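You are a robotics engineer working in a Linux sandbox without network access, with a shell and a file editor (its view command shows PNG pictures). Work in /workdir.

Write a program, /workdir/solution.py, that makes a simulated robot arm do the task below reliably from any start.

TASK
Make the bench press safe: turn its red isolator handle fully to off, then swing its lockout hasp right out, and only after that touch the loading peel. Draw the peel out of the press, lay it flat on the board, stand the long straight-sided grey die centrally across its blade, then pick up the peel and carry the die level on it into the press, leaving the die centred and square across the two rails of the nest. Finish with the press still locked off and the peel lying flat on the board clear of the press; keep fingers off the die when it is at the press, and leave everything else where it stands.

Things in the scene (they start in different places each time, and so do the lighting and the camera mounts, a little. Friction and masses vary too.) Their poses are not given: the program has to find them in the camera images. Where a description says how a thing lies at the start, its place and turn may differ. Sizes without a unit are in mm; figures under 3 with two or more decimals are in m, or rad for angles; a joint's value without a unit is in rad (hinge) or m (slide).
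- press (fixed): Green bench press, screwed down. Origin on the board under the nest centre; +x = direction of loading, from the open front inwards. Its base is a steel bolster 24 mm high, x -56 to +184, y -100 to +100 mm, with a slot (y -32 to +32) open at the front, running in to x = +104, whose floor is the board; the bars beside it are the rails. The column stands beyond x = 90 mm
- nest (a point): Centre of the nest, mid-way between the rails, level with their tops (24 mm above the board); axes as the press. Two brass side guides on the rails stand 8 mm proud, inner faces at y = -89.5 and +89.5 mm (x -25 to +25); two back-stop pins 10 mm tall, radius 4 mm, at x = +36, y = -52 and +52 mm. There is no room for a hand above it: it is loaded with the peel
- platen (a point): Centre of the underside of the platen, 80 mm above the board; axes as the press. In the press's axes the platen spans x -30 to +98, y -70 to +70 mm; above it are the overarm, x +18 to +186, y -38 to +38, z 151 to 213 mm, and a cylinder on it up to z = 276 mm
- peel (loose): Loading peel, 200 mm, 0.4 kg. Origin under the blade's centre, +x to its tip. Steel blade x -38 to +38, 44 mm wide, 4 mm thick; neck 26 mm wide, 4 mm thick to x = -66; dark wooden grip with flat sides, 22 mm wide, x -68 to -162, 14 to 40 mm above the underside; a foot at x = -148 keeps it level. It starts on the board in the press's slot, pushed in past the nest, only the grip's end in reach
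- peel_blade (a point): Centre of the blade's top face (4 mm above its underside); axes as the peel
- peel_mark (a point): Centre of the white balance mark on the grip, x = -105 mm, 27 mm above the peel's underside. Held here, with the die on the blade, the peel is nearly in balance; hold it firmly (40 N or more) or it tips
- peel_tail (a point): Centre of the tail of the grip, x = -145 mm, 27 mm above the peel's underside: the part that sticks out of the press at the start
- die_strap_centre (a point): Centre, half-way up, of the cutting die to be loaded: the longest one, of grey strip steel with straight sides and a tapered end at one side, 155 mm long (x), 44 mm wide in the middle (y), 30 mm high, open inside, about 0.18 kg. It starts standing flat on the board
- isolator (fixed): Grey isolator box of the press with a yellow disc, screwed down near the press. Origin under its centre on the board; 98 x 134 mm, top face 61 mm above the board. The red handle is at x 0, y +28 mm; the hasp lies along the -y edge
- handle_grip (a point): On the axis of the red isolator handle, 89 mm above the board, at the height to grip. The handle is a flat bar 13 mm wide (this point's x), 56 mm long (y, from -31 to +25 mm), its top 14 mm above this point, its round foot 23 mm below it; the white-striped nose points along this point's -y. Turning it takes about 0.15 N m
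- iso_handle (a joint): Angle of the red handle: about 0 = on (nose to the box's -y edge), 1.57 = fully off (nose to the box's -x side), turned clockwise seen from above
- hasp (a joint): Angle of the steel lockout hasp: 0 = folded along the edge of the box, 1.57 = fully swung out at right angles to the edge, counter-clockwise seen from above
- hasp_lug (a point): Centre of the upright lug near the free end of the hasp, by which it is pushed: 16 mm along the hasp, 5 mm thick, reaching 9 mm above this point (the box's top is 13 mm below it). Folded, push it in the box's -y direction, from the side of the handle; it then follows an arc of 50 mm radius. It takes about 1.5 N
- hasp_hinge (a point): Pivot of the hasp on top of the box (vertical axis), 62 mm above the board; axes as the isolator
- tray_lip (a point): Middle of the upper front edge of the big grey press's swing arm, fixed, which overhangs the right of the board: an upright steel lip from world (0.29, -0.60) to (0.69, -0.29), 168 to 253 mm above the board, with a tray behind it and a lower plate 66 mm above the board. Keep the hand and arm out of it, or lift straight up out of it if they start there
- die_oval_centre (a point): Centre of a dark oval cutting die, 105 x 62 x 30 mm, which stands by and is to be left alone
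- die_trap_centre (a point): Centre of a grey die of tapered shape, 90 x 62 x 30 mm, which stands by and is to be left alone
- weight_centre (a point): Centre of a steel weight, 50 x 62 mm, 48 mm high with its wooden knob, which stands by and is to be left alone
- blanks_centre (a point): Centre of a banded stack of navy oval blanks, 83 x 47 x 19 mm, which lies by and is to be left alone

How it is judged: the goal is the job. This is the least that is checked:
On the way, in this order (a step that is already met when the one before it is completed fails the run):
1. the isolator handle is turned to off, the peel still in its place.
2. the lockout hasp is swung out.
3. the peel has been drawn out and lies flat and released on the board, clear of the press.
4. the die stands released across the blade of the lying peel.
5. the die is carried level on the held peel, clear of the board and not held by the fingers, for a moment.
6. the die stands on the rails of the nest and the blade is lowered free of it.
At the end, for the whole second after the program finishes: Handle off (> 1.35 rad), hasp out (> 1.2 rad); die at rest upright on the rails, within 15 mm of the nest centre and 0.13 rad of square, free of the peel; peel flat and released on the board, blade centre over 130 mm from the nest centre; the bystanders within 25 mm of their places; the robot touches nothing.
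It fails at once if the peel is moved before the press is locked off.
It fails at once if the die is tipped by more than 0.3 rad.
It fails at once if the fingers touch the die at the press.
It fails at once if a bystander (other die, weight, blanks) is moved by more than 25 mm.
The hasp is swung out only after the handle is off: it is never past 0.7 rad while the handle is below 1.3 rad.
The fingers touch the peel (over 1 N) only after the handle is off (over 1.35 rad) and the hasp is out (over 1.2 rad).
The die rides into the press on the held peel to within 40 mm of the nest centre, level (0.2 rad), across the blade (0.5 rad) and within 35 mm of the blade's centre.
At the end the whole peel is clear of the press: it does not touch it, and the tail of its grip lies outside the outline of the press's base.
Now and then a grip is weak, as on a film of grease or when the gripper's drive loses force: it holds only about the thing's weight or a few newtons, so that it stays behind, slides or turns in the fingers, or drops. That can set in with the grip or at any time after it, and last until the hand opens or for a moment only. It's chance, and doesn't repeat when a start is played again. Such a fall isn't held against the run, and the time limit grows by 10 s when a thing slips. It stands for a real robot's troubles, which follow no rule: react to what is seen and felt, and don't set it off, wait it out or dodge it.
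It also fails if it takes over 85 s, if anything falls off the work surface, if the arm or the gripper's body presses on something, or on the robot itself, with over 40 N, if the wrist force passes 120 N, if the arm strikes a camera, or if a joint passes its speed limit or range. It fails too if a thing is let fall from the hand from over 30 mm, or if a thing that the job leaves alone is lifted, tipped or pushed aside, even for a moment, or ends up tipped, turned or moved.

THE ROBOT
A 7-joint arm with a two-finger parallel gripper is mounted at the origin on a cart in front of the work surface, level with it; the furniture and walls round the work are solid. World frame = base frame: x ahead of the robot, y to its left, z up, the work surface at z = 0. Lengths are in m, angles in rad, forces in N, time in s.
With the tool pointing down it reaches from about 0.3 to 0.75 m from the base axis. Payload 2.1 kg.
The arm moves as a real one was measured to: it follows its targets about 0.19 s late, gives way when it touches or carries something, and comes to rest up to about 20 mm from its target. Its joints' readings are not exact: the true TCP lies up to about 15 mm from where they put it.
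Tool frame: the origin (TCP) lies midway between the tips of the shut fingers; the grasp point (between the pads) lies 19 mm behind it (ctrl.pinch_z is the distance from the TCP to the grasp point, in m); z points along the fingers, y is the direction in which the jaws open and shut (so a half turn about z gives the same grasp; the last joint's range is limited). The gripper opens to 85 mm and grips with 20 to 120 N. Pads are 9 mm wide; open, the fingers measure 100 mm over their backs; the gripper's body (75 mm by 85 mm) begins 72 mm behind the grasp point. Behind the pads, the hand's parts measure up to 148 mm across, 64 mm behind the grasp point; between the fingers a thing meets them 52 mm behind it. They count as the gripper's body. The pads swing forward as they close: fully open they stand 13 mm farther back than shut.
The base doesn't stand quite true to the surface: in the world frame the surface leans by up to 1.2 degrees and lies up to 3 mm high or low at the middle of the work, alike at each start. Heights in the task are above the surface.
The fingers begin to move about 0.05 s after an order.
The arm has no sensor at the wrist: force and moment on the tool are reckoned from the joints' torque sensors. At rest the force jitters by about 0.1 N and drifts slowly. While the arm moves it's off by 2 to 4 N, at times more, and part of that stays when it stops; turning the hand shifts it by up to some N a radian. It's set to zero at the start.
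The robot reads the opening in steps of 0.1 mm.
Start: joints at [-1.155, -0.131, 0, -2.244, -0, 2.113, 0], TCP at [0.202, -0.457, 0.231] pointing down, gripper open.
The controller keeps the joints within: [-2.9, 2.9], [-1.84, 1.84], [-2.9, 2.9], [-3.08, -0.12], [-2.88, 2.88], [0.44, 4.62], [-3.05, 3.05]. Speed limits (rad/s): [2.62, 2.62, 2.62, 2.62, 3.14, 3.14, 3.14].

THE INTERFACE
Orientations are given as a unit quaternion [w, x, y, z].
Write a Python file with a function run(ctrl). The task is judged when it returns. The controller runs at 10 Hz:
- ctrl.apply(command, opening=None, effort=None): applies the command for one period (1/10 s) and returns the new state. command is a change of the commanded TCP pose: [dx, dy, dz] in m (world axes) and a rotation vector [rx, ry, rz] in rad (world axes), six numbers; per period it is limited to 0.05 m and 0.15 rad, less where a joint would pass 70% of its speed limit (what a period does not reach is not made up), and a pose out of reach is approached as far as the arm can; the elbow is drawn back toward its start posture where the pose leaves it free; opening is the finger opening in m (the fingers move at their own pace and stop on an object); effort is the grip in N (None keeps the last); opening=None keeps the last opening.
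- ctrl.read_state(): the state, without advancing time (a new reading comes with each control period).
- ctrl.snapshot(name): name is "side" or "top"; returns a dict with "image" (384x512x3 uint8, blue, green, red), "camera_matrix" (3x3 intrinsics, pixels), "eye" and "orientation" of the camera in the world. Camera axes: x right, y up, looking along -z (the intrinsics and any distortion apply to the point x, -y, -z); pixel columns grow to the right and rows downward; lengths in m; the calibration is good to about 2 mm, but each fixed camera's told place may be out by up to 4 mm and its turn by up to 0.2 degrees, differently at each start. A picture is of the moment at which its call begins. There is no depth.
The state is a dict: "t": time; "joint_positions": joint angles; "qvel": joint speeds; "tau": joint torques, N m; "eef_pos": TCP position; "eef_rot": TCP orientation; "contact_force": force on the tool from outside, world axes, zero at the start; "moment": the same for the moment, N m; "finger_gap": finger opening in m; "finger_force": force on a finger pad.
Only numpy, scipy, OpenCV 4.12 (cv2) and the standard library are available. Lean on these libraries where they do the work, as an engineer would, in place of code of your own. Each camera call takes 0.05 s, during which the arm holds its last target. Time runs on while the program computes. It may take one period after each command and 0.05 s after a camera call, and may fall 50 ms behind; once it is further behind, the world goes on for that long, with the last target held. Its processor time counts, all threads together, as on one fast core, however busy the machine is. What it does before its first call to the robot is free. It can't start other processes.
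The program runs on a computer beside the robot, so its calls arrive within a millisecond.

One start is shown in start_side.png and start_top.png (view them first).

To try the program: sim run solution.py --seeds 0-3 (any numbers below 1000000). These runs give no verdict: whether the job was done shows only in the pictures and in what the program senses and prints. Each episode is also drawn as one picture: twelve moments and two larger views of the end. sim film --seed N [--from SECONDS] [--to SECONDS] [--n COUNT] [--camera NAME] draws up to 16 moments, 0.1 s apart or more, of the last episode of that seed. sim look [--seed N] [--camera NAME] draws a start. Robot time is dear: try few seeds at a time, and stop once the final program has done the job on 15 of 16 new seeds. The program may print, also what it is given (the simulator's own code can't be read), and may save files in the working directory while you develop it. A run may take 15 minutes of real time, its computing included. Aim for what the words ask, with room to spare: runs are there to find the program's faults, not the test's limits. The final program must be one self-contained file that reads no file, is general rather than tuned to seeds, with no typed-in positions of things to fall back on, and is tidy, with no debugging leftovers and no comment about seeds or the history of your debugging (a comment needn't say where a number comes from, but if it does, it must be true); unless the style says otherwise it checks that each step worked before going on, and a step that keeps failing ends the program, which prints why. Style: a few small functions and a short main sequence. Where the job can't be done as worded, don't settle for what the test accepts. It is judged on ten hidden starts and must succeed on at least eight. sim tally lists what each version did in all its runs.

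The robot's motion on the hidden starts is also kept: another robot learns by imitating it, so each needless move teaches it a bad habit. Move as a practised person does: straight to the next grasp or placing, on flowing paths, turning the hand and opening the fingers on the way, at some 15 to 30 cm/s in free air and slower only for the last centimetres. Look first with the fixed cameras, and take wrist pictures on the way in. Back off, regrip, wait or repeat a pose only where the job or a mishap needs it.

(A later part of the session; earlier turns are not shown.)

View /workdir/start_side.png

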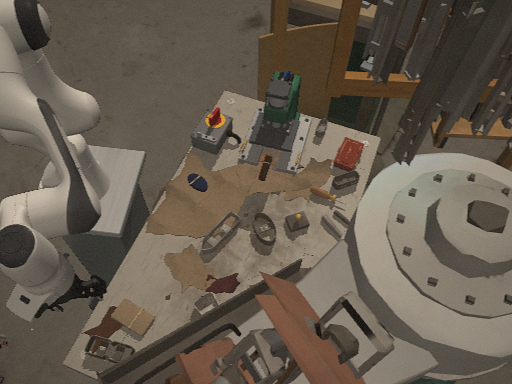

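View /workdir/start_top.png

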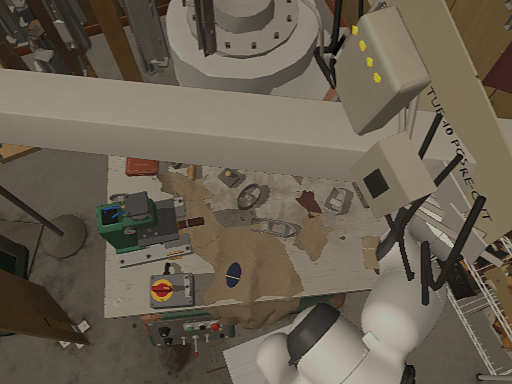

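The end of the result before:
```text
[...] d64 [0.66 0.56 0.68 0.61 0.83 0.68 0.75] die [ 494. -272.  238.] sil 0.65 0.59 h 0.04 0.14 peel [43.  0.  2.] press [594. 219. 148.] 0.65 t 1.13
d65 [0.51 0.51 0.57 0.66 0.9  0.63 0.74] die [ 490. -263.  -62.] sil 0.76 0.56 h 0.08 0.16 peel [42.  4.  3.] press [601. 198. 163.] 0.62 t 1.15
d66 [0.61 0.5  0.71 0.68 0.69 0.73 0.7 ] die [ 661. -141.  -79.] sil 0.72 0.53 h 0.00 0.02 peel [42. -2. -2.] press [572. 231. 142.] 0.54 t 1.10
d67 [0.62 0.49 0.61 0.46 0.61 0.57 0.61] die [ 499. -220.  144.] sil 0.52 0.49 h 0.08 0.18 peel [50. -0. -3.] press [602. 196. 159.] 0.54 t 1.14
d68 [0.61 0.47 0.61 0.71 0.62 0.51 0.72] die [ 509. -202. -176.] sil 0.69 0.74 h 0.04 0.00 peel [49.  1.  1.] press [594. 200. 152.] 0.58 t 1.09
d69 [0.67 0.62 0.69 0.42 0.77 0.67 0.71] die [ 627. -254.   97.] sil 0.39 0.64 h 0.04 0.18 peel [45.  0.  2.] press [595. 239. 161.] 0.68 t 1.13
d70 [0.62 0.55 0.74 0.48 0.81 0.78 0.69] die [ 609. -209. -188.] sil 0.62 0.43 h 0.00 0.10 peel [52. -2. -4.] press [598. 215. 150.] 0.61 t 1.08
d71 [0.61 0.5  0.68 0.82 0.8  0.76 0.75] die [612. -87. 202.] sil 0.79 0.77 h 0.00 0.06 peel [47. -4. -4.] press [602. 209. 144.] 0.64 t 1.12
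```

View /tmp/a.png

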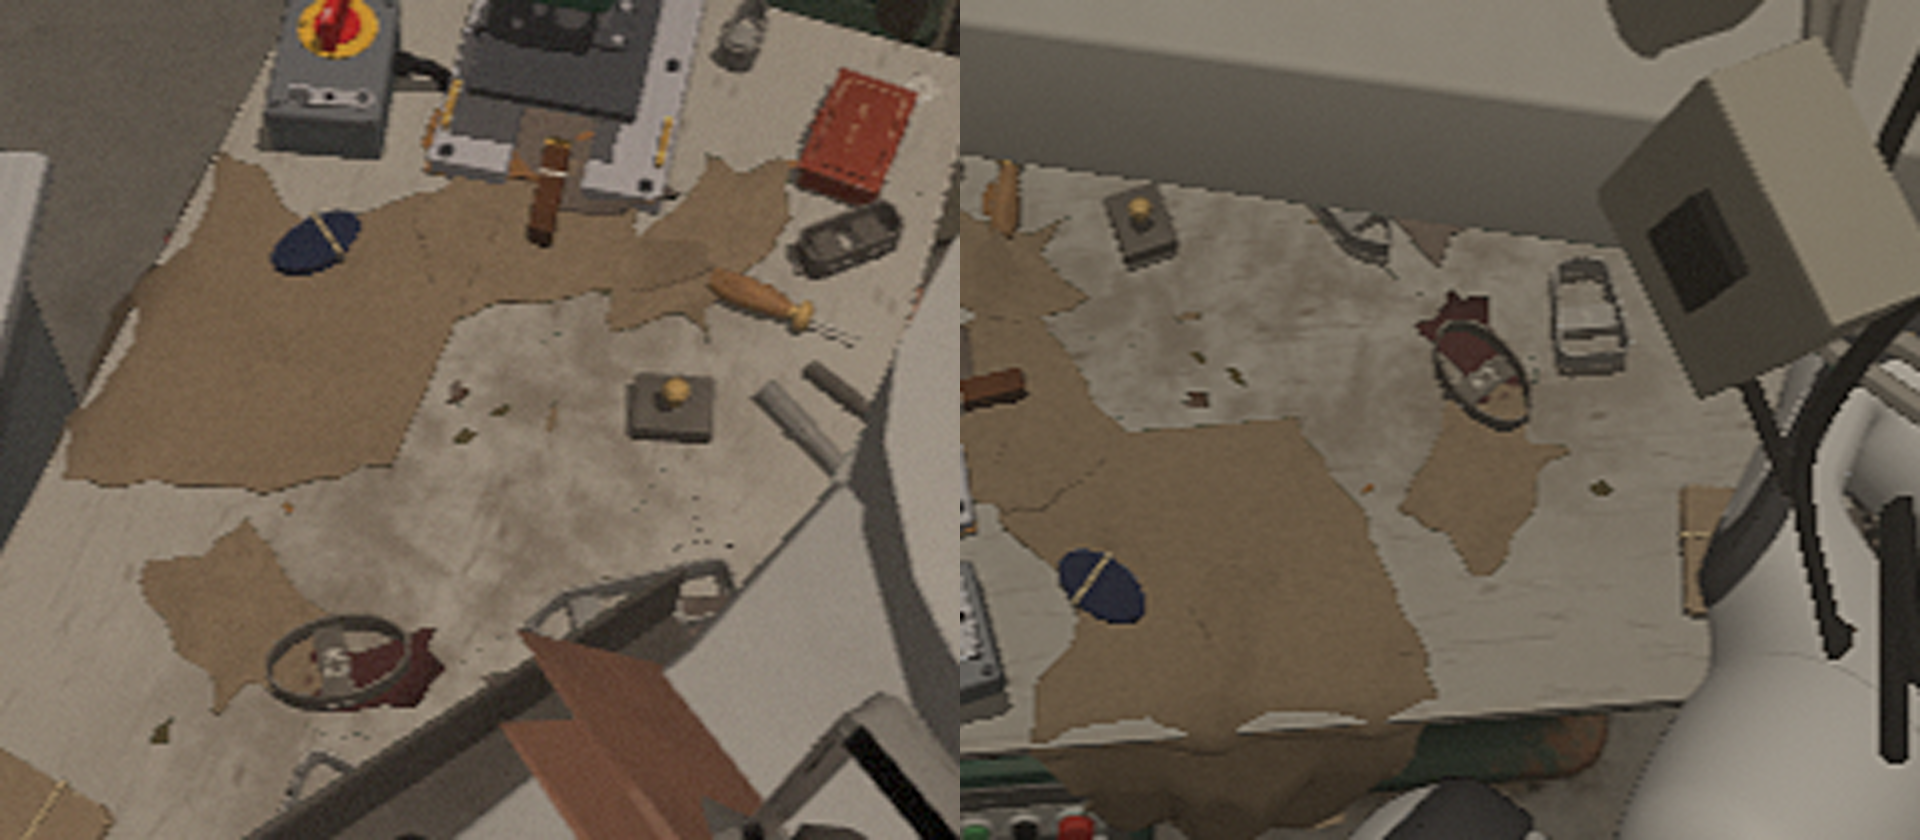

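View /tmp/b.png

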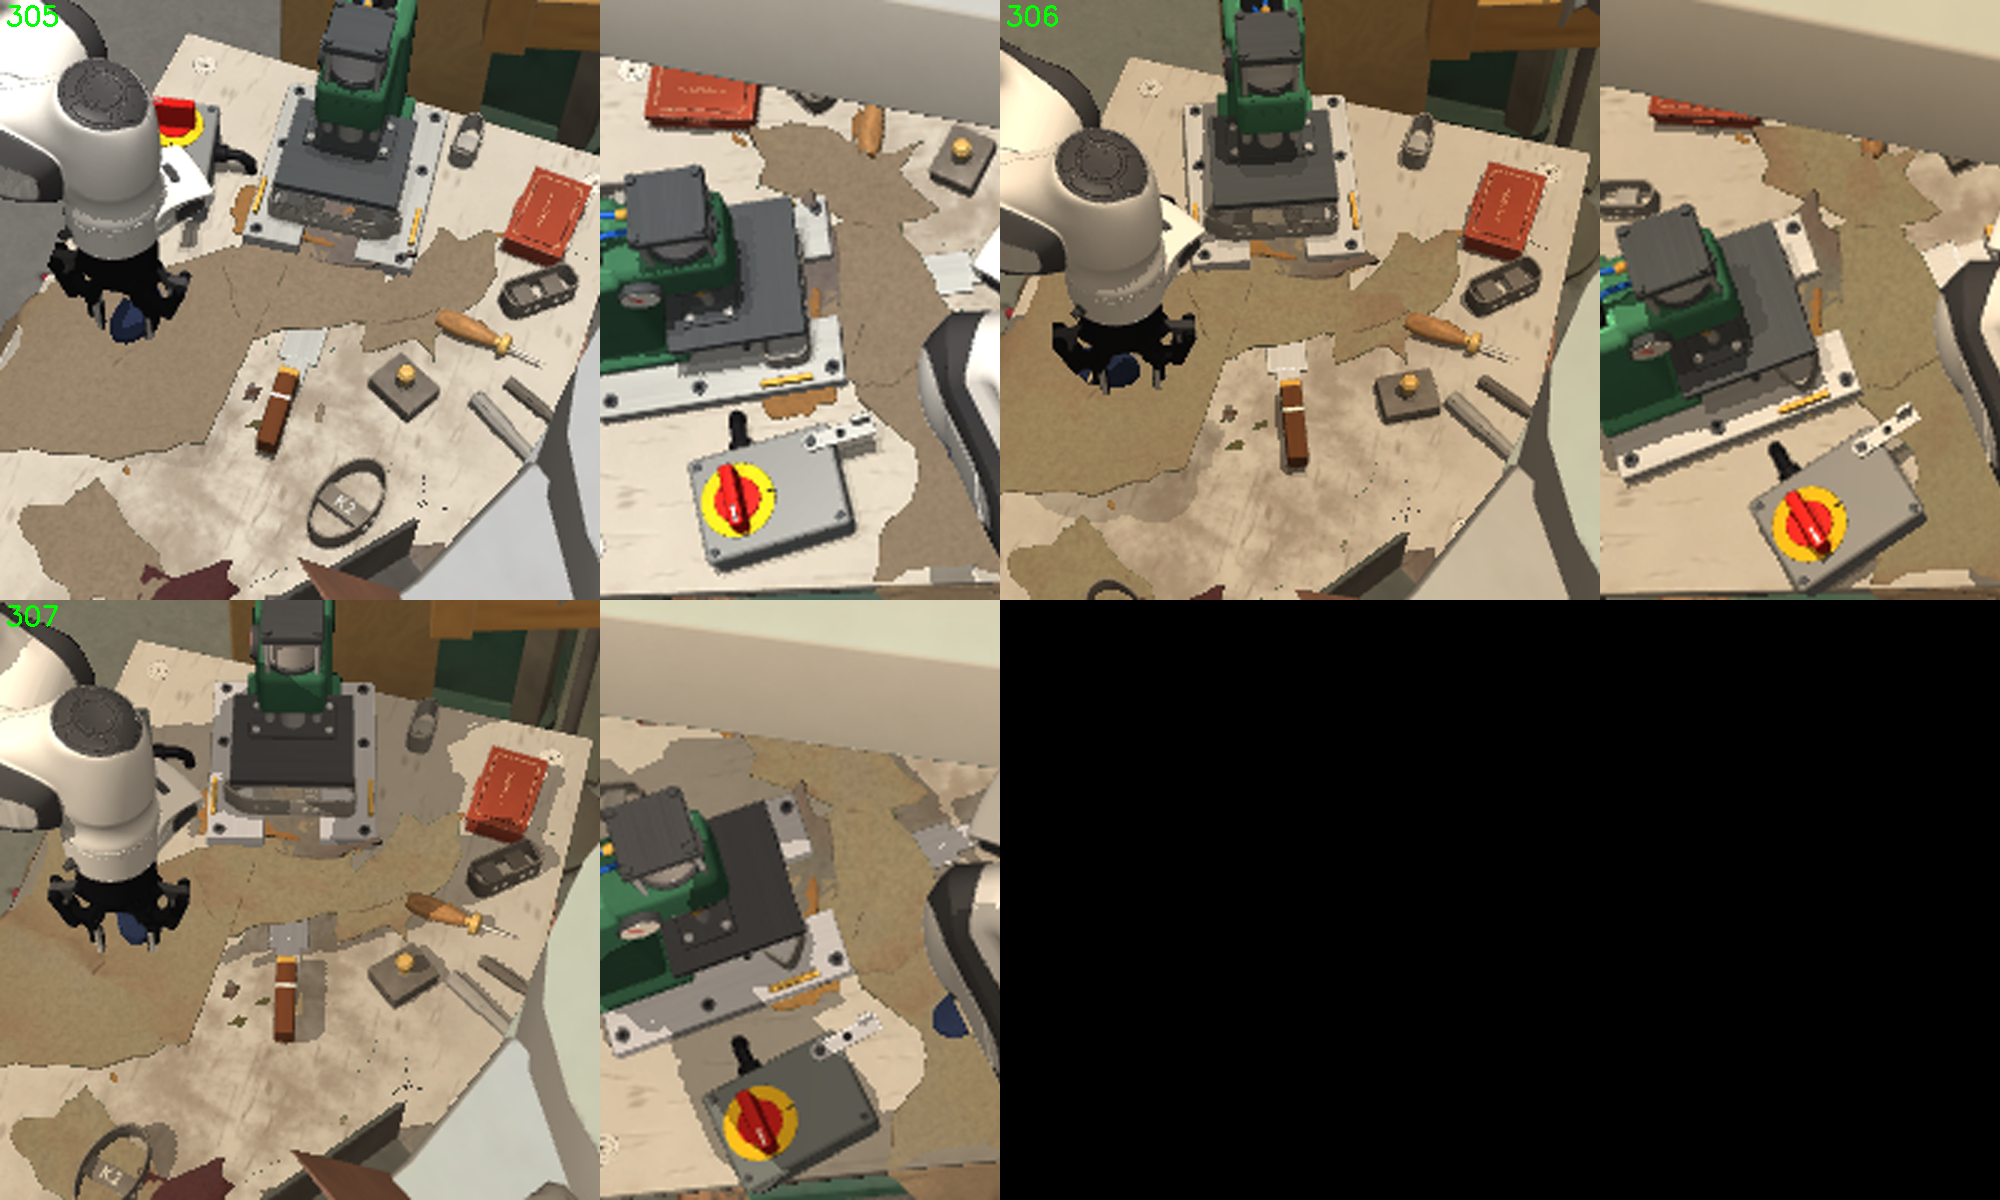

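```bash
cd /workdir && cat solution.py
```

```bash
cd /workdir && cat dev/t11.py; cat dev/t14.py; sim tally
```

```text
"""Lock off the bench press, then load the long die into its nest with the peel.

A pose is (x, y, z, yaw) in the board frame: the world frame, levelled with the board.
Things and the hand are both located in the side camera, so that its errors cancel; the
hand's height is found by touch. The hand's jaws open at right angles to its yaw.
"""
from collections import Counter, deque, namedtuple
from types import SimpleNamespace

import cv2
import numpy as np
from scipy.spatial import cKDTree
from scipy.spatial.transform import Rotation

MM = 1e-3
QUARTER = np.pi / 2
PERIOD = 0.1
FAST, CARRY, STEADY, NEAR, CREEP = 0.28, 0.18, 0.12, 0.10, 0.03     # m/s
TURN = 1.3                                                          # rad/s
TRIES = 4

# The lean of the board in the world frame, measured by stereo on its markings.
LEAN, BOARD_RISE = Rotation.from_rotvec([0.008, 0.016, 0]), np.array([0, 0, 0.007])
WORK_AREA = (0.25, 0.80), (-0.42, 0.42)                                         # where things are searched for
LIP_POINT, LIP_NORMAL = np.array([0.69, -0.29]), np.array([-0.612, 0.790])      # the big press's fixed lip


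class Failure(Exception):
    """The job cannot go on."""


# ---------------------------------------------------------------- geometry

def mm(x=0, y=0, z=0, yaw=0):
    """A pose whose lengths are given in millimetres."""
    return np.array([x * MM, y * MM, z * MM, yaw])


def place(points, poses):
    """Points (n, 3) of a thing, as they lie when it is at a pose or at each of many."""
    x, y, z, yaw = np.moveaxis(np.asarray(poses)[..., None], -2, 0)
    cos, sin = np.cos(yaw), np.sin(yaw)
    px, py, pz = np.transpose(points)
    return np.stack([x + cos * px - sin * py, y + sin * px + cos * py, z + pz], -1)


def compose(frame, poses):
    """A pose (or each of many) given in `frame`, as it lies in the frame's own surroundings."""
    flat = np.reshape(poses, (-1, 4))
    return np.c_[place(flat[:, :3], frame), frame[3] + flat[:, 3]].reshape(np.shape(poses))


def inverse(pose):
    return compose(mm(yaw=-pose[3]), -pose * [1, 1, 1, 0])


def relative(frame, pose):
    return compose(inverse(frame), pose)


def at_height(pose, z):
    return np.array([pose[0], pose[1], z, pose[3]])


def wrap(angle, period=2 * np.pi):
    return (angle + period / 2) % period - period / 2


def grid(*axes):
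    return np.stack(np.meshgrid(*axes, indexing="ij"), -1).reshape(-1, len(axes))


def ellipse(rx, ry, centre=(0, 0), sides=16):
    angles = np.linspace(0, 2 * np.pi, sides + 1)
    return np.c_[rx * np.cos(angles), ry * np.sin(angles)] + centre


def rectangle(x0, x1, half_width):
    return [(x0, -half_width), (x1, -half_width), (x1, half_width), (x0, half_width),
            (x0, -half_width)]


def prism(outline, bottom, top):
    return np.array([(x, y, z) for x, y in outline for z in (bottom, top)]) * MM


def trace(line, z=0, step=6):
    """Evenly spaced points along a polyline given in mm, and its right-hand normals."""
    points, normals = [], []
    for a, b in zip(np.array(line, float), np.array(line[1:], float)):
        length = np.linalg.norm(b - a)
        count = max(1, round(length / step))
        points += [(*(a + (b - a) * (i + 0.5) / count), z) for i in range(count)]
        normals += [((b - a)[1] / length, (a - b)[0] / length, 0)] * count
    return np.array(points) * MM, np.array(normals)


def outline_of(line, pose):
    return place(trace(line)[0], pose)


# ---------------------------------------------------------------- what things look like

# A colour channel should be higher at each `inside` point than at its `flanks`, by about `scale`,
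# on a feature no wider than `breadth`.
Probes = namedtuple("Probes", "channel scale inside flanks breadth", defaults=[0.08])


def stripe(channel, scale, line, z, reach):
    points, normals = trace(line, z)
    flanks = [points + side * reach * MM * normals for side in (-1, 1)]
    return Probes(channel, scale, points, flanks, 2 * reach * MM)


def patches(channel, scale, outlines, z, reach=2.5):
    points, normals = map(np.vstack, zip(*[trace(outline, z) for outline in outlines]))
    return Probes(channel, scale, points - reach * MM * normals, [points + reach * MM * normals])


def knob(channel, scale, z, reach, weight):
    around = prism(ellipse(reach, reach, sides=8)[1:], z, z)[::2]
    return Probes(channel, scale, np.tile([0, 0, z * MM], (weight, 1)), [np.tile(p, (weight, 1)) for p in around])


def spots(channel, scale, centres, radius, z):
    return patches(channel, scale, [ellipse(radius, radius, centre, 8) for centre in centres], z)


DIE_OUTLINE = [(-71, -21), (44, -21), (60, -14), (76, 0), (60, 14), (44, 21), (-71, 21),
               (-76.5, 15), (-76.5, -15), (-71, -21)]
DIE_WALLS = [prism(np.vstack([ellipse(1.2, 1.2, a, 4), ellipse(1.2, 1.2, b, 4)]), 0, 24)
             for a, b in zip(DIE_OUTLINE, DIE_OUTLINE[1:])]
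PEEL_GRIP = prism(rectangle(-161.5, -77.5, 10.7), 18, 40)     # the part that looks dark
PLATEN = prism(rectangle(-30, 98, 70), 80, 92)
RAIL_TOP, RAIL_FRONT = 0.024, -0.056
FOOT_TOP = 0.0655       # the fingertips find their height on the handle's round foot
BOLSTER_FRONT = [(0, 100), (-56, 100), (-56, 32), (104, 32), (104, -32), (-56, -32), (-56, -100),
                 (0, -100)]

PRESS = [spots("dark", 1.0, grid([-45, 85, 170], [-85, 85]), 5.5, 25),
         stripe("yellow", 0.7, [(-25, 92), (25, 92)], 31, 6),
         stripe("yellow", 0.7, [(-25, -92), (25, -92)], 31, 6)]
# The isolator's origin is taken on the axis of its handle.
ISOLATOR = [patches("yellow", 1.5, [ellipse(34, 34)], 62),
            spots("dark", 0.4, [(-40, 30), (40, 30), (-40, -86)], 4, 61),
            spots("dark", 0.6, [(33, -76), (5.5, -78)], 4, 65)]
HANDLE = [prism(rectangle(-6.5, 6.5, 28), 66, 103) - [0, 3 * MM, 0], prism(ellipse(20, 20), 62, 66)]
HASP = [spots("dark", 0.6, [(-27.5, 0)], 4, 65), stripe("light", 0.3, [(-20, 0), (-8, 0)], 65, 12),
        stripe("light", 0.3, [(-44, 0), (-34, 0)], 65, 12)]
PEEL = [patches("dark", 0.5, [rectangle(-162, -108, 11)], 36),
        stripe("red", 0.3, [(-158, 0), (-110, 0)], 36, 18),
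        stripe("red", 0.3, [(-100, 0), (-80, 0)], 36, 18),
        stripe("light", 0.5, [(-105, -9), (-105, 9), (-105, -9)], 40, 6)]
DIE = [stripe("steel", 0.3, DIE_OUTLINE, 15, 9),
       stripe("blue", 0.15, [(-29, -15), (-29, 15)], 20, 19),
       stripe("blue", 0.15, [(29, -15), (29, 15)], 20, 19)]
# The oval die, the blanks and the weight, each with its footprint.
BYSTANDERS = [([stripe("steel", 0.5, ellipse(51, 30), 15, 9)], ellipse(53, 31)),
              ([patches("blue", 0.6, [ellipse(41, 23)], 15)], ellipse(42, 24)),
              ([patches("dark", 0.4, [rectangle(-25, 25, 31)], 12, 6), knob("yellow", 0.4, 42, 16, 40)],
               ellipse(38, 38))]

HINGE = mm(33, -76)
ISOLATOR_OUTLINE = [(-49, 39), (-49, -95), (33, -140), (49, -95), (49, 39)]     # with its hasp out


def hand_solids(gap):
    """Convex pieces of the black hand, and of the wrist that hides some of it (tool frame)."""
    def link(a, b, radius, half_width):
        return prism(np.vstack([ellipse(radius, radius, end, 8) for end in (a, b)]),
                     -half_width, half_width)[:, [2, 0, 1]]

    inner, outer = np.array([13.2, -120.1]), np.array([30.6, -126.1])
    spread = gap / MM / 2 - 5.7
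    knuckle = inner + [spread, np.sqrt(57.5 ** 2 - spread ** 2)]
    heel = knuckle + [18, -6.5]
    span = np.linalg.norm(heel - outer)
    swing = np.arctan2(*(heel - outer)[::-1]) - np.arccos((31.7 ** 2 + span ** 2 - 47.6 ** 2) / (63.4 * span))
    elbow = outer + 31.7 * np.array([np.cos(swing), np.sin(swing)])
    finger = [link(inner, knuckle, 5, 15.5), link(outer, elbow, 6.3, 4), link(elbow, heel, 6.3, 11.7),
              link(heel, knuckle, 4.6, 8.3), link(knuckle, knuckle + [0, 37], 3.4, 6)]
    body = [prism(ellipse(36.6, 36.6), -189, -151),
            np.vstack([prism(rectangle(-20, 20, 14.6), -151, -106), prism(rectangle(-11.5, 11.5, 39), -151, -123)])]
    wrist = [prism(ellipse(43, 43, sides=24), -242, -201.4),
             place(prism(rectangle(0, 85, 25), -232, -207), mm(yaw=QUARTER / 2))]
    return body + finger + [piece * [1, -1, 1] for piece in finger], wrist


# ---------------------------------------------------------------- vision

class View:
    """One camera picture, as colour channels that depend little on the lighting."""

    def __init__(self, shot):
        self.eye = LEAN.inv().apply(shot["eye"]) - BOARD_RISE
        axes = (LEAN.inv() * Rotation.from_quat(np.roll(shot["orientation"], -1))).as_matrix()
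        self.matrix = shot["camera_matrix"] @ (axes * [1, -1, -1]).T
        blue, green, red = cv2.split(np.log(shot["image"].astype(np.float32) + 10))
        light = (blue + green + red) / 3
        self.channels = {"light": light, "dark": -light, "red": red - green, "blue": blue - red,
                         "yellow": np.minimum(red, green) - blue,
                         "steel": cv2.merge([-light, 2.5 * (blue - red)]),      # darker or greyer
                         "either": cv2.merge([-light, light])}                  # darker or lighter

    def pixels(self, points):
        rays = (points - self.eye) @ self.matrix.T
        return (rays[..., :2] / rays[..., 2:]).astype(np.float32)

    def on_level(self, pixels, z):
        rays = np.c_[pixels, np.ones(len(pixels))] @ np.linalg.inv(self.matrix).T
        return self.eye + rays * (z - self.eye[2]) / rays[:, 2:]

    def sample(self, channel, points):
        return np.atleast_3d(cv2.remap(self.channels[channel], self.pixels(points), None, cv2.INTER_LINEAR,
                                       borderMode=cv2.BORDER_REPLICATE))

    def silhouette(self, channel, scale, solids, pose, level, covers=(), zoom=4):
        """Probes along the outline of convex solids, in the frame `pose` and `level` above it."""
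        corners = self.pixels(np.vstack(solids))
        origin = np.floor(corners.min(0)) - 4
        mask = np.zeros(((np.ptp(corners, axis=0) + 10) * zoom).astype(int)[::-1], np.uint8)
        for group, value in (solids, 255), (covers, 0):
            for solid in group:
                hull = cv2.convexHull(np.int32((self.pixels(solid) - origin) * zoom * 16))
                cv2.fillConvexPoly(mask, hull, value, shift=4)
        rim = np.vstack(cv2.findContours(mask, cv2.RETR_LIST, cv2.CHAIN_APPROX_NONE)[0])[::zoom, 0]
        blurred = cv2.GaussianBlur(np.float32(mask), (0, 0), zoom / 2)
        inward = np.stack(np.gradient(blurred)[::-1], -1)[rim[:, 1], rim[:, 0]]
        inward /= np.linalg.norm(inward, axis=1, keepdims=True) + 1e-6
        inside, outside = (place(self.on_level(rim / zoom + origin + side * inward, pose[2] + level), inverse(pose))
                           for side in (0.7, -0.9))
        return Probes(channel, scale, inside, [outside])


def match(seen, poses):
    """How well a thing fits at each pose, from 0 to 1. `seen` pairs views with their probes."""
    scores = []
    for view, (channel, scale, inside, flanks, _) in seen:
        around = np.max([view.sample(channel, place(flank, poses)) for flank in flanks], axis=0)
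        contrast = view.sample(channel, place(inside, poses)) - around
        scores.append(np.tanh(contrast.max(-1, initial=0) / scale))
    return np.hstack(scores).mean(1)


def pairs(views, model):
    return [(view, probes) for view in views for probes in model]


def refine(seen, pose, step=mm(2, 2, 0, 0.03), reach=2, levels=4):
    """The best fit near `pose`, on ever finer grids. Returns its score and pose."""
    pivot = np.vstack([probes.inside for _, probes in seen]).mean(0)
    for _ in range(levels):
        counts = np.where(step, reach, 0)
        shifts = grid(*[np.arange(-n, n + 1) for n in counts]) * step
        shifts[:, :3] += pivot - place([pivot], shifts * [0, 0, 0, 1])[:, 0]
        poses = compose(pose, shifts)
        scores = match(seen, poses)
        pose, step, reach = poses[scores.argmax()], step / 2, 1
    return scores.max(), pose


def scan(views, model, taken=(), cell=0.004):
    """Search the board for a thing, away from the poses `taken`. Returns the best score and pose."""
    half = int(max(np.linalg.norm(probes.inside[:, :2], axis=1).max() for probes in model) / cell) + 6
    xs, ys = (np.arange(low - half * cell, high + half * cell, cell) for low, high in WORK_AREA)
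    maps = []
    for probes in model:
        points = grid(xs, ys, [probes.inside[0, 2]]).reshape(len(xs), len(ys), 3)
        window = np.ones((round(probes.breadth / cell) | 1,) * 2)
        plans = [cv2.morphologyEx(view.sample(probes.channel, points), cv2.MORPH_TOPHAT, window) for view in views]
        maps.append(sum(np.tanh(np.atleast_3d(plan).max(-1) / probes.scale) for plan in plans))
    centres = grid(xs[half:-half], ys[half:-half]).reshape(len(xs) - 2 * half, -1, 2)
    free = np.ones(centres.shape[:2], np.uint8)
    for pose in taken:
        free[np.linalg.norm(centres - pose[:2], axis=2) < 0.055] = 0
    found = []
    for yaw in np.arange(0, 2 * np.pi, 0.1):
        response = 0
        for plan, (_, _, inside, flanks, _) in zip(maps, model):
            kernel = np.zeros((2 * half + 1,) * 2, np.float32)
            for points, weight in [(inside, 1)] + [(flank, -1 / len(flanks)) for flank in flanks]:
                cells = np.rint(place(points, mm(yaw=yaw))[:, :2] / cell).astype(int) + half
                np.add.at(kernel, tuple(cells.T), weight)
            response = response + cv2.matchTemplate(plan, kernel, cv2.TM_CCORR)
        _, peak, _, (j, i) = cv2.minMaxLoc(response, free)
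        found.append((peak, *centres[i, j], 0, wrap(yaw)))
    fits = [refine(pairs(views, model), np.array(hit[1:]), levels=2) for hit in sorted(found)[-10:]]
    return refine(pairs(views, model), max(fits, key=lambda fit: fit[0])[1])


def find(name, views, model, least, taken=()):
    score, pose = scan(views, model, taken)
    if score < least:
        raise Failure(f"cannot see the {name}")
    return pose


def fit_peel(views, guess):
    """Refine the peel's pose on the exact outline of its grip, and on its colours."""
    outlines = [(view, view.silhouette("dark", 0.6, [place(PEEL_GRIP, guess)], guess, 0.03)) for view in views]
    return refine(outlines + pairs(views, PEEL[1:]), guess, mm(1.5, 1.5, 0, 0.015))[1]


def fit_die(view, guess, reach=2):
    """Refine the die's pose on the exact outline of its walls, and on its cross plates."""
    outline = view.silhouette("steel", 0.4, [place(wall, guess) for wall in DIE_WALLS], guess, 0.012)
    return refine(pairs([view], [outline, *DIE[1:]]), guess, reach=reach)


def find_peel(views):
    return fit_peel(views, find("peel", views, PEEL, 0.3))


def find_die(side, top, taken):
    """The side view counts double, as a beam hides part of the board from the top camera."""
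    return fit_die(side, find("die", [side, side, top], DIE, 0.35, taken))[1]


def handle_angle(views, isolator):
    def fit(angle):
        solids = [place(solid, isolator - mm(yaw=angle)) for solid in HANDLE]
< truncated lines 322-533 >
...      self.error = self.error + np.append(sight / sight[2] * (z - self.pose[2]), 0)
        self.halt()


# ---------------------------------------------------------------- planning

TAIL, MARK = mm(-141, 0, 7), mm(-105, 0, 7)     # the hand's poses on the peel
GRIP_WIDTH, DIE_WIDTH, HANDLE_WIDTH = 22 * MM, 44 * MM, 13 * MM
PAST_NEST, DOOR = mm(-85), mm(-120)     # the peel with its tip clear of the platen, and of the bolster
PORCH = mm(-150)                        # the peel where a die that slides off it can still be picked up
ASIDE = mm(-275, 150)                   # the hand where it does not hide the nest
LEEWAY = mm(15, 4, 0, 0.06)             # how far the peel may be off the nest and still fit the slot
LOW, LOADING, HIGH = 0.010, 0.035, 0.056    # a carried thing just off the board, over the rails, over everything
OVER = 0.065                                # height of the empty hand between things

# Footprints with room for the fingers, as discs (x, y, radius).
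PEEL_DISCS = np.array([(18, 0, 30), (-18, 0, 30), (-55, 0, 22), (-80, 0, 22), (-105, 0, 30), (-125, 0, 24),
                       (-143, 0, 30)]) * MM
DIE_DISCS = np.array([(x, 0, 32) for x in (-56, -28, 0, 28, 56)]) * MM
FINGER_DISCS = np.array([(0, -37, 7), (0, 37, 7)]) * MM
LOADED_DISCS = np.vstack([PEEL_DISCS, DIE_DISCS[:, [1, 0, 2]]])


def clearance(obstacles, discs, poses):
    distances = cKDTree(obstacles[:, :2]).query(place(discs, poses)[..., :2])[0]
    return (distances - discs[:, 2]).min(-1)


def resting_place(press, obstacles, discs):
    """A roomy place for the peel, well clear of the press but near the line of the slot."""
    local = grid(-np.arange(0.16, 0.24, 0.01), np.arange(-0.12, 0.121, 0.01), [0], np.arange(-0.8, 0.81, 0.1))
    poses = compose(press, local)
    room = np.minimum(clearance(np.vstack([obstacles, outline_of(BOLSTER_FRONT, press)]), discs, poses), 0.02)
    detour = np.linalg.norm((local - DOOR) * [1, 1, 0, 0.15], axis=1)
    best = np.argmax(10 * room - detour)
    if room[best] < 0:
        raise Failure("there is no room to lay the peel down")
    return poses[best]


def carry_height(obstacles, discs, path, low):
    """Low where the way is clear, else high enough to pass over everything."""
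    poses = np.vstack([np.linspace(a, b, 25) for a, b in zip(path, path[1:])])
    return low if clearance(obstacles, discs, poses).min() > 0.005 else HIGH


def die_grasp(die, obstacles, now, then):
    """The hand's pose on the die: central and with little turning from yaw `now` to yaw `then`,
    unless the fingers need room or the bulge of the wrist would come near the big press's lip."""
    def cost(grasp):
        hand = compose(die, grasp)
        bulge = place(np.array([(88, -28, 0), (88, 28, 0)]) * MM, hand - mm(yaw=QUARTER / 2))
        cramped = (max(0.012 - ((bulge[:, :2] - LIP_POINT) @ LIP_NORMAL).min(), 0)
                   + max(0.003 - clearance(obstacles, FINGER_DISCS, hand), 0))
        return abs(hand[3] - now) + abs(hand[3] - then) + 300 * abs(grasp[0]) + 2000 * cramped

    grasps = grid([0, -0.024, 0.024], [0], [0.006], np.arange(-2, 3) * np.pi)
    return min(grasps[abs(die[3] + grasps[:, 3] - np.arctan2(die[1], die[0])) < 2.9], key=cost)


def askew(frame, die):
    """How the die stands relative to being centred across the peel or the nest."""
    x, y, _, yaw = relative(frame, die)
    return np.array([x, y, 0, wrap(yaw - QUARTER, np.pi)])


def first_of(*poses):
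    return next((pose for pose in poses if pose is not None), None)


def near(offset, limits):
    return np.all(np.abs(offset) <= limits)


def on_rails(scene):
    return scene.die[2] > RAIL_TOP / 2


def on_blade(scene):
    return not on_rails(scene) and near(askew(scene.peel, scene.die), mm(55, 45, 0, QUARTER))


def in_slot(scene, peel):
    return relative(scene.press, peel)[0] > DOOR[0]


def in_the_way(scene):
    """Outlines of what stands on the board, with room for the fingers beside the die."""
    if on_rails(scene) or on_blade(scene):
        return scene.clutter
    return np.vstack([scene.clutter, outline_of(DIE_OUTLINE, scene.die), outline_of(ellipse(8, 40), scene.die)])


# ---------------------------------------------------------------- handling

def pick_up(arm, thing, grasp, width, effort):
    """Go over a thing, down, and grip it. Returns how it is held, or None after letting go again."""
    goal = compose(thing, grasp)
    arm.opening = width + 0.024
    if np.linalg.norm((arm.goal - goal)[:2]) > 0.003:
        arm.move(at_height(goal, OVER), FAST, within=0.015)
        arm.look()
    if arm.descend(goal) and arm.grip(width, effort):
        return compose(grasp, relative(goal, arm.pose) * [1, 0, 1, 0])      # the jaws centre and square it
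    arm.release()
    arm.rise(OVER)
    return None


def carried(arm, held):
    return compose(arm.pose, inverse(held))


def carry(arm, held, path, speed=CARRY):
    """Take a held thing along a path of (pose, height, within). False as soon as it slips or snags."""
    def trouble():
        over_things = carried(arm, held)[2] > HIGH - 0.01       # no place to stop and set it down
        return not arm.holds() or arm.bumped() or (arm.slipped() and not over_things)

    def follow():
        arm.anchored = False
        return all(arm.move(compose(at_height(pose, height), held), speed, within, trouble)
                   for pose, height, within in path)

    start, width = arm.pose, arm.width
    if follow():
        return True
    if carried(arm, held)[2] > 0.004 or not near(arm.pose - start, mm(3, 3, 3, 0.03)):
        return False
    arm.goal, arm.anchored = start, True        # the grip failed before the thing had left its place
    arm.release()
    return arm.grip(width, arm.effort) and follow()


def put_down(arm, goal, held):
    """Set a held thing down at `goal`, let go and rise. Returns where it was felt to land, or None."""
    landed = not arm.empty() and arm.touch_down(compose(goal, held), 0.008) and arm.holds()
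    pose = carried(arm, held)
    arm.release()
    arm.rise(OVER)
    return at_height(pose, goal[2]) if landed and abs(pose[2] - goal[2]) < 0.007 else None


def below(arm, held):
    """The place on the board under the held thing."""
    return at_height(compose(arm.goal, inverse(held)), 0)


def lay_peel_aside(arm, scene, held):
    """Take the held peel out of the press and lay it on the board."""
    peel, obstacles = below(arm, held), in_the_way(scene)
    rest = resting_place(scene.press, obstacles, PEEL_DISCS if on_rails(scene) else LOADED_DISCS)
    past, door = compose(scene.press, [PAST_NEST, DOOR]) if in_slot(scene, peel) else (peel, peel)
    if relative(past, peel)[0] < 0:
        past = peel
    height = carry_height(obstacles, PEEL_DISCS, [past, door, rest], LOW)
    way_out = [(peel, LOW, None), (past, LOW, None if height == LOW else 0.015), (door, height, None)]
    if carry(arm, held, [*way_out, (rest, height, 0.015)]):
        scene.peel = put_down(arm, rest, held)
    else:
        put_down(arm, below(arm, held), held)
        scene.peel = None


def peel_in_hand(arm, held):
    """True if the peel is seen not to have slid in the fingers."""
    view, peel = arm.look(), carried(arm, held)
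    seen = spot_peel(view, peel)
    return seen is not None and abs(relative(peel, seen)[0]) < 0.008


def slide_under_die(arm, scene, held):
    """Put the held peel's blade back under a die that stands off centre on the rails."""
    way_in = [scene.peel] if in_slot(scene, scene.peel) else [scene.peel, compose(scene.press, DOOR)]
    scene.peel = compose(scene.press, np.clip(askew(scene.press, scene.die), -LEEWAY - mm(45), LEEWAY))
    return carry(arm, held, [(pose, LOW, 0.006) for pose in [*way_in, scene.peel]], STEADY)


def seat_die(arm, scene, held):
    """Lift the die on the held peel, take it in over the nest and lower the blade free of it."""
    aim = np.clip(inverse(askew(scene.peel, scene.die)), -LEEWAY, LEEWAY)
    porch, nest = compose(scene.press, [PORCH + aim * [0, 1, 0, 1], aim])
    lift = [scene.peel] if in_slot(scene, scene.peel) else [scene.peel, porch]
    scene.die = at_height(compose(nest, relative(scene.peel, scene.die)), RAIL_TOP)
    return (carry(arm, held, [(pose, LOADING, 0.018) for pose in lift]) and peel_in_hand(arm, held)
            and carry(arm, held, [(nest, LOADING, 0.003)], STEADY) and peel_in_hand(arm, held)
            and carry(arm, held, [(nest, LOW / 2, 0.007)], NEAR / 2))


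def abandon_load(arm, scene, held):
    """Set the loaded peel down after a slip, but not so that the die tips on the front edge of the rails."""
    if relative(scene.press, below(arm, held))[0] > PAST_NEST[0] and not arm.empty():
        over_rails = relative(scene.press, carried(arm, held))[0] > RAIL_FRONT - DIE_WIDTH / 2
        refuge = compose(scene.press if over_rails else compose(scene.press, PAST_NEST), held)
        arm.move(at_height(refuge, arm.goal[2]), NEAR, 0.008, lambda: arm.bumped() or arm.empty())
    put_down(arm, below(arm, held), held)
    scene.peel = scene.die = None


# ---------------------------------------------------------------- the steps
# Each checks its outcome and records it in the scene. A pose of None means "no longer known".

def turn_handle(arm, scene):
    off = at_height(scene.isolator, 0.070)
    on = off + mm(yaw=QUARTER - scene.handle)

    def at_the_stop():
        return arm.pose[3] < off[3] + 0.1 and abs(arm.state["qvel"][6]) < 0.1

    arm.opening = 0.032
    if np.linalg.norm((arm.goal - on)[:2]) > 0.02:
        arm.move(at_height(on, 0.14), FAST, within=0.08)
        arm.look(reach=20)
    arm.move(at_height(on, 0.14), FAST, within=0.015)
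    view, turned = arm.look(), False
    if arm.touch_down(at_height(on, FOOT_TOP), 0.018):
        arm.feel_height(FOOT_TOP, view)
        arm.anchored = False
        arm.move(on, NEAR, within=0.005)
        if arm.grip(HANDLE_WIDTH, 70):
            arm.move(off - mm(yaw=0.1), NEAR, within=0, until=lambda: at_the_stop() or not arm.holds())
            turned = at_the_stop() and not arm.slipped()
    arm.release()
    arm.rise(0.122, within=0.012)
    scene.handle = QUARTER if turned else handle_angle([arm.look()], scene.isolator)


def swing_hasp(arm, scene):
    def pusher(angle, z=0.070):
        return at_height(compose(compose(scene.isolator, HINGE) + mm(yaw=angle), mm(-50, 10)), z)

    start, end = max(scene.hasp - 0.3, -0.25), QUARTER + 0.08
    arm.opening = 0
    arm.move(pusher(start, 0.115), CARRY, within=0.015)
    arm.look()
    if arm.descend(pusher(start), within=0.006):
        for angle in np.linspace(start, end, int((end - start) / 0.11) + 1)[1:]:
            arm.move(pusher(angle), NEAR)
        arm.move(arm.goal, NEAR, within=0.005)
    arm.rise(0.110)
    arm.opening = GRIP_WIDTH + 0.024
    arm.move(at_height(compose(scene.peel, TAIL), 0.105), FAST, within=0.02)    # from here the hasp is in view
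    scene.hasp = hasp_angle([arm.look()], scene.isolator)


def draw_peel(arm, scene):
    loaded = on_blade(scene)
    held = pick_up(arm, scene.peel, MARK if loaded else TAIL, GRIP_WIDTH, 90)
    if held is None:
        scene.peel = None
        return
    lay_peel_aside(arm, scene, held)
    if loaded:
        scene.die = None


def stand_die(arm, scene):
    if near(relative(scene.press, scene.die)[:2], [0.1, 0.15]):
        raise Failure("the die lies too close to the press for the fingers")
    obstacles = np.vstack([scene.clutter, outline_of(rectangle(-162, -66, 11), scene.peel)])
    grasp = die_grasp(scene.die, obstacles, arm.goal[3], scene.peel[3] - QUARTER)
    across = mm(z=4, yaw=-QUARTER - grasp[3])
    held, expected = pick_up(arm, scene.die, grasp, DIE_WIDTH, 60), scene.die
    if held is not None:
        goal = compose(scene.peel, across)
        height = carry_height(obstacles, DIE_DISCS, [scene.die, goal], 0.025)
        if carry(arm, held, [(scene.die, height, 0.02), (goal, height, 0.015)]):
            view, die = arm.look(), carried(arm, held)
            scene.peel = first_of(spot_peel(view, scene.peel), scene.peel)
            held = relative(first_of(spot_die(view, die), die), arm.pose)       # where it really sits in the fingers
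            goal = compose(scene.peel, across)
        else:
            goal = below(arm, held)
        expected = first_of(put_down(arm, goal, held), goal)
    view = arm.look()
    scene.die = spot_die(view, expected)
    if scene.die is not None and on_blade(scene):
        scene.peel = spot_peel(view, scene.peel)


def load_die(arm, scene):
    held = pick_up(arm, scene.peel, MARK, GRIP_WIDTH, 85)
    if held is None:
        scene.peel = None
    elif (not on_rails(scene) or slide_under_die(arm, scene, held)) and seat_die(arm, scene, held):
        lay_peel_aside(arm, scene, held)
        arm.move(at_height(compose(scene.press, ASIDE), 0.12), FAST, within=0.03)
        view = arm.look()
        scene.die = spot_seated_die(view, scene)
        scene.peel = None if scene.peel is None else spot_peel(view, scene.peel)
    else:
        abandon_load(arm, scene, held)


def look_again(arm, scene):
    """After a mishap, take the arm and its shadow off the board, and find the peel and the die afresh."""
    arm.rise(0.12, within=0.04)
    arm.move(np.append(arm.home[:3], 0), FAST, within=0.05)
    views = side, top = arm.look(), View(arm.ctrl.snapshot("top"))
    top.eye = scene.top_eye
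    scene.peel, scene.die = find_peel(views), spot_seated_die(side, scene)
    if scene.die is None:
        scene.die = find_die(side, top, scene.fixtures)
        if on_blade(scene):
            scene.die = fit_die(side, scene.die + mm(z=4))[1]


def next_step(scene):
    """What the job needs next, or None once it is done."""
    if scene.handle < 1.45:
        return turn_handle
    if scene.hasp < 1.35:
        return swing_hasp
    if scene.peel is None or scene.die is None:
        return look_again
    clear = relative(scene.press, scene.peel)[0] < -0.142
    if on_rails(scene):
        if not near(askew(scene.press, scene.die), mm(10, 12, 0, 0.09)):
            return load_die
        return None if clear else draw_peel
    if near(askew(scene.peel, scene.die), mm(12, 9, 0, 0.1)):
        return load_die
    roomy = clearance(in_the_way(scene), LOADED_DISCS, scene.peel) > -0.005
    return stand_die if clear and roomy else draw_peel


def run(ctrl):
    try:
        scene = survey(ctrl)
        arm, tries = Arm(ctrl), Counter()
        while step := next_step(scene):
            tries[step] += 1
            if tries[step] > TRIES:
                raise Failure(f"{step.__name__} has not worked in {TRIES} tries")
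            print(f"{arm.state['t']:5.1f} s  {step.__name__}")
            step(arm, scene)
        x, y, _, yaw = askew(scene.press, scene.die)
        print(f"done: the die is seen {np.hypot(x, y) / MM:.0f} mm off centre and {abs(yaw):.2f} rad off square")
    except Failure as reason:
        print("stopped:", reason)
```

```text
import sys,pickle,time;sys.path[:0]=['/workdir','/workdir/dev']
from solution import *
import solution as S
from util import load
np.set_printoptions(suppress=True,linewidth=200,precision=2)
u=lambda p: None if p is None else (p*[1000,1000,0,100])[[0,1,3]].round()
def sets():
    for i in range(int(__import__("os").environ.get("FROM",0)),72):
        d=load(i); yield 'd%d'%i,d['side'][0],d['top'][0]
    for n in range(12,12 if "FROM" in __import__("os").environ else 19):
        P=[e for e in pickle.load(open('/workdir/logs/%s.pkl'%n,'rb')) if e[0]=='pic']; yield 'l%d'%n,P[0][2],P[1][2]
class C:
    def __init__(s,a,b): s.d={'side':a,'top':b}
    def snapshot(s,n): return s.d[n]
if __name__=='__main__':
  _scan=S.scan;sc=[]
  def scan2(*a,**k):
    r=_scan(*a,**k);sc.append(r[0]);return r
  S.scan=scan2;ims=[]
  for name,a,b in sets():
    sc.clear();t=time.process_time()
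    try: s=survey(C(a,b))
    except Failure as e: print(name,e,np.array(sc));continue
    t=time.process_time()-t
    side,top=View(a),View(b);top.eye=s.top_eye
    f=lambda v:match(pairs([v],[v.silhouette('steel',.4,[place(w,s.die) for w in DIE_WALLS],s.die,.012),*DIE[1:]]),[s.die])[0]
    print(name,np.array(sc),'die',u(s.die),'sil %.2f %.2f'%(f(side),f(top)),'h %.2f %.2f'%(s.handle,s.hasp),'peel',u(relative(s.press,s.peel)),'press',u(s.press),'%.2f'%match(pairs([side],PRESS),[s.press])[0],'t %.2f'%t)
    im=cv2.resize(a['image'],None,fx=2,fy=2,interpolation=cv2.INTER_CUBIC)
    for P,c in (s.clutter,(255,0,255)),(outline_of(DIE_OUTLINE,s.die),(0,255,0)),(outline_of(BOLSTER_FRONT,s.press)+[0,0,.024],(255,255,0)),(outline_of(rectangle(-162,-68,11),s.peel)+[0,0,.04],(0,255,255)):
        for p in side.pixels(P): cv2.circle(im,tuple((p*2+.5).round().astype(int)),1,c,-1)
    im=im[140:640,270:750];cv2.putText(im,name,(5,20),0,.7,(0,255,0),2);ims.append(im)
  for k in range(0,len(ims),12):
    g=ims[k:k+12];g+=[g[0]*0]*(12-len(g));cv2.imwrite('/tmp/s%d.png'%(k//12),np.vstack([np.hstack(g[j:j+4]) for j in range(0,12,4)]))
import sys;sys.path[:0]=['/workdir','/workdir/dev']
from t11 import *
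from multiprocessing import Pool
plates=DIE[1:]
def st(c,s,r=8): return stripe(c,s,DIE_OUTLINE,15,r)
def pl(c,s): return [stripe(c,s,[(x,-15),(x,15)],20,19) for x in(-29,29)]
M={'s9':[st('steel',.3,9)]+plates,'s10':[st('steel',.25,9)]+plates,'s9D':[st('steel',.3,9)]+plates,'s9.25D':[st('steel',.25,9)]+plates,'s9.2D':[st('steel',.2,9)]+plates}
def job(x):
    name,a,b=x;cv2.setNumThreads(1)
    s=survey(C(a,b));views=side,top=View(a),View(b);top.eye=s.top_eye
    tr=s.die if name!='d32' else mm(437,-222,0,2.7)
    o=[]
    for k,m in M.items():
        views=[side,top]+[side]*('D' in k)
        best=scan(views,m,taken=s.fixtures)
        ok=np.linalg.norm((best[1]-tr)[:2])<.015 and abs(wrap(best[1][3]-tr[3]))<.2
        second=scan(views,m,taken=[*s.fixtures,*compose(tr,[mm(-30),mm(30)])])
        o.append((best[0]*ok,second[0]))
        if k=='s10':
            def f(v,p): return refine(pairs([v],[v.silhouette('steel',.4,[place(w,p) for w in DIE_WALLS],p,.012),*plates]),p)[0]
            ex=[(f(side,best[1])*ok,f(side,second[1]))];ex.append(((ex[0][0]+f(top,best[1]))/2*ok,(ex[0][1]+f(top,second[1]))/2));fs=u(second[1])
        if name in('d32','d25'): print(name,k,u(best[1]),best[0],u(second[1]))
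    return name+str(fs),np.array(o+ex)
with Pool(4) as p: R=p.map(job,list(sets()))
print(list(M))
for n,o in R:
    if (o[:,0]/o[:,1]).min()<1.8: print(n,' '.join('%.2f/%.2f'%tuple(x) for x in o))
A=np.array([o for n,o in R]);print(np.sort(A[...,0]/A[...,1],0)[[0,1,2,5,24]])
versions 1-3: 21 runs
version 4, dev/rec.py: 1 runs, on seeds 0; peak wrist force 12 N, highest fall 0 mm, largest shift of a thing to be left alone 0 mm
version 5, dev/rec.py: 1 runs, on seeds 3; peak wrist force 13 N, highest fall 1 mm, largest shift of a thing to be left alone 0 mm
version 6, dev/rec.py: 2 runs, on seeds 2-3; peak wrist force 15 N, highest fall 0 mm, largest shift of a thing to be left alone 0 mm
version 7, dev/rec.py: 4 runs, on seeds 4-7; peak wrist force 13 N, highest fall 0 mm, largest shift of a thing to be left alone 0 mm
version 8, dev/rec.py: 4 runs, on seeds 14-17; peak wrist force 12 N, highest fall 0 mm, largest shift of a thing to be left alone 0 mm
version 9, dev/rec.py: 4 runs, on seeds 100-103; peak wrist force 13 N, highest fall 0 mm, largest shift of a thing to be left alone 0 mm
version 10, dev/rec.py: 4 runs, on seeds 104-107; peak wrist force 42 N, highest fall 0 mm, largest shift of a thing to be left alone 0 mm
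version 11, dev/grab2.py: 52 runs, on seeds 105,200-219,304,400-429; peak wrist force 0 N, highest fall 0 mm, largest shift of a thing to be left alone 0 mm
version 12, dev/rec.py: 4 runs, on seeds 204,206,210-211; peak wrist force 18 N, highest fall 38 mm, largest shift of a thing to be left alone 0 mm
version 13, dev/rec.py: 4 runs, on seeds 105-106,206,211; peak wrist force 13 N, highest fall 8 mm, largest shift of a thing to be left alone 0 mm
version 14, dev/rec.py: 4 runs, on seeds 1,10,18,106; peak wrist force 14 N, highest fall 10 mm, largest shift of a thing to be left alone 0 mm
version 15, solution.py as it stands: 8 runs, on seeds 300-307; peak wrist force 14 N, highest fall 0 mm, largest shift of a thing to be left alone 0 mm
```

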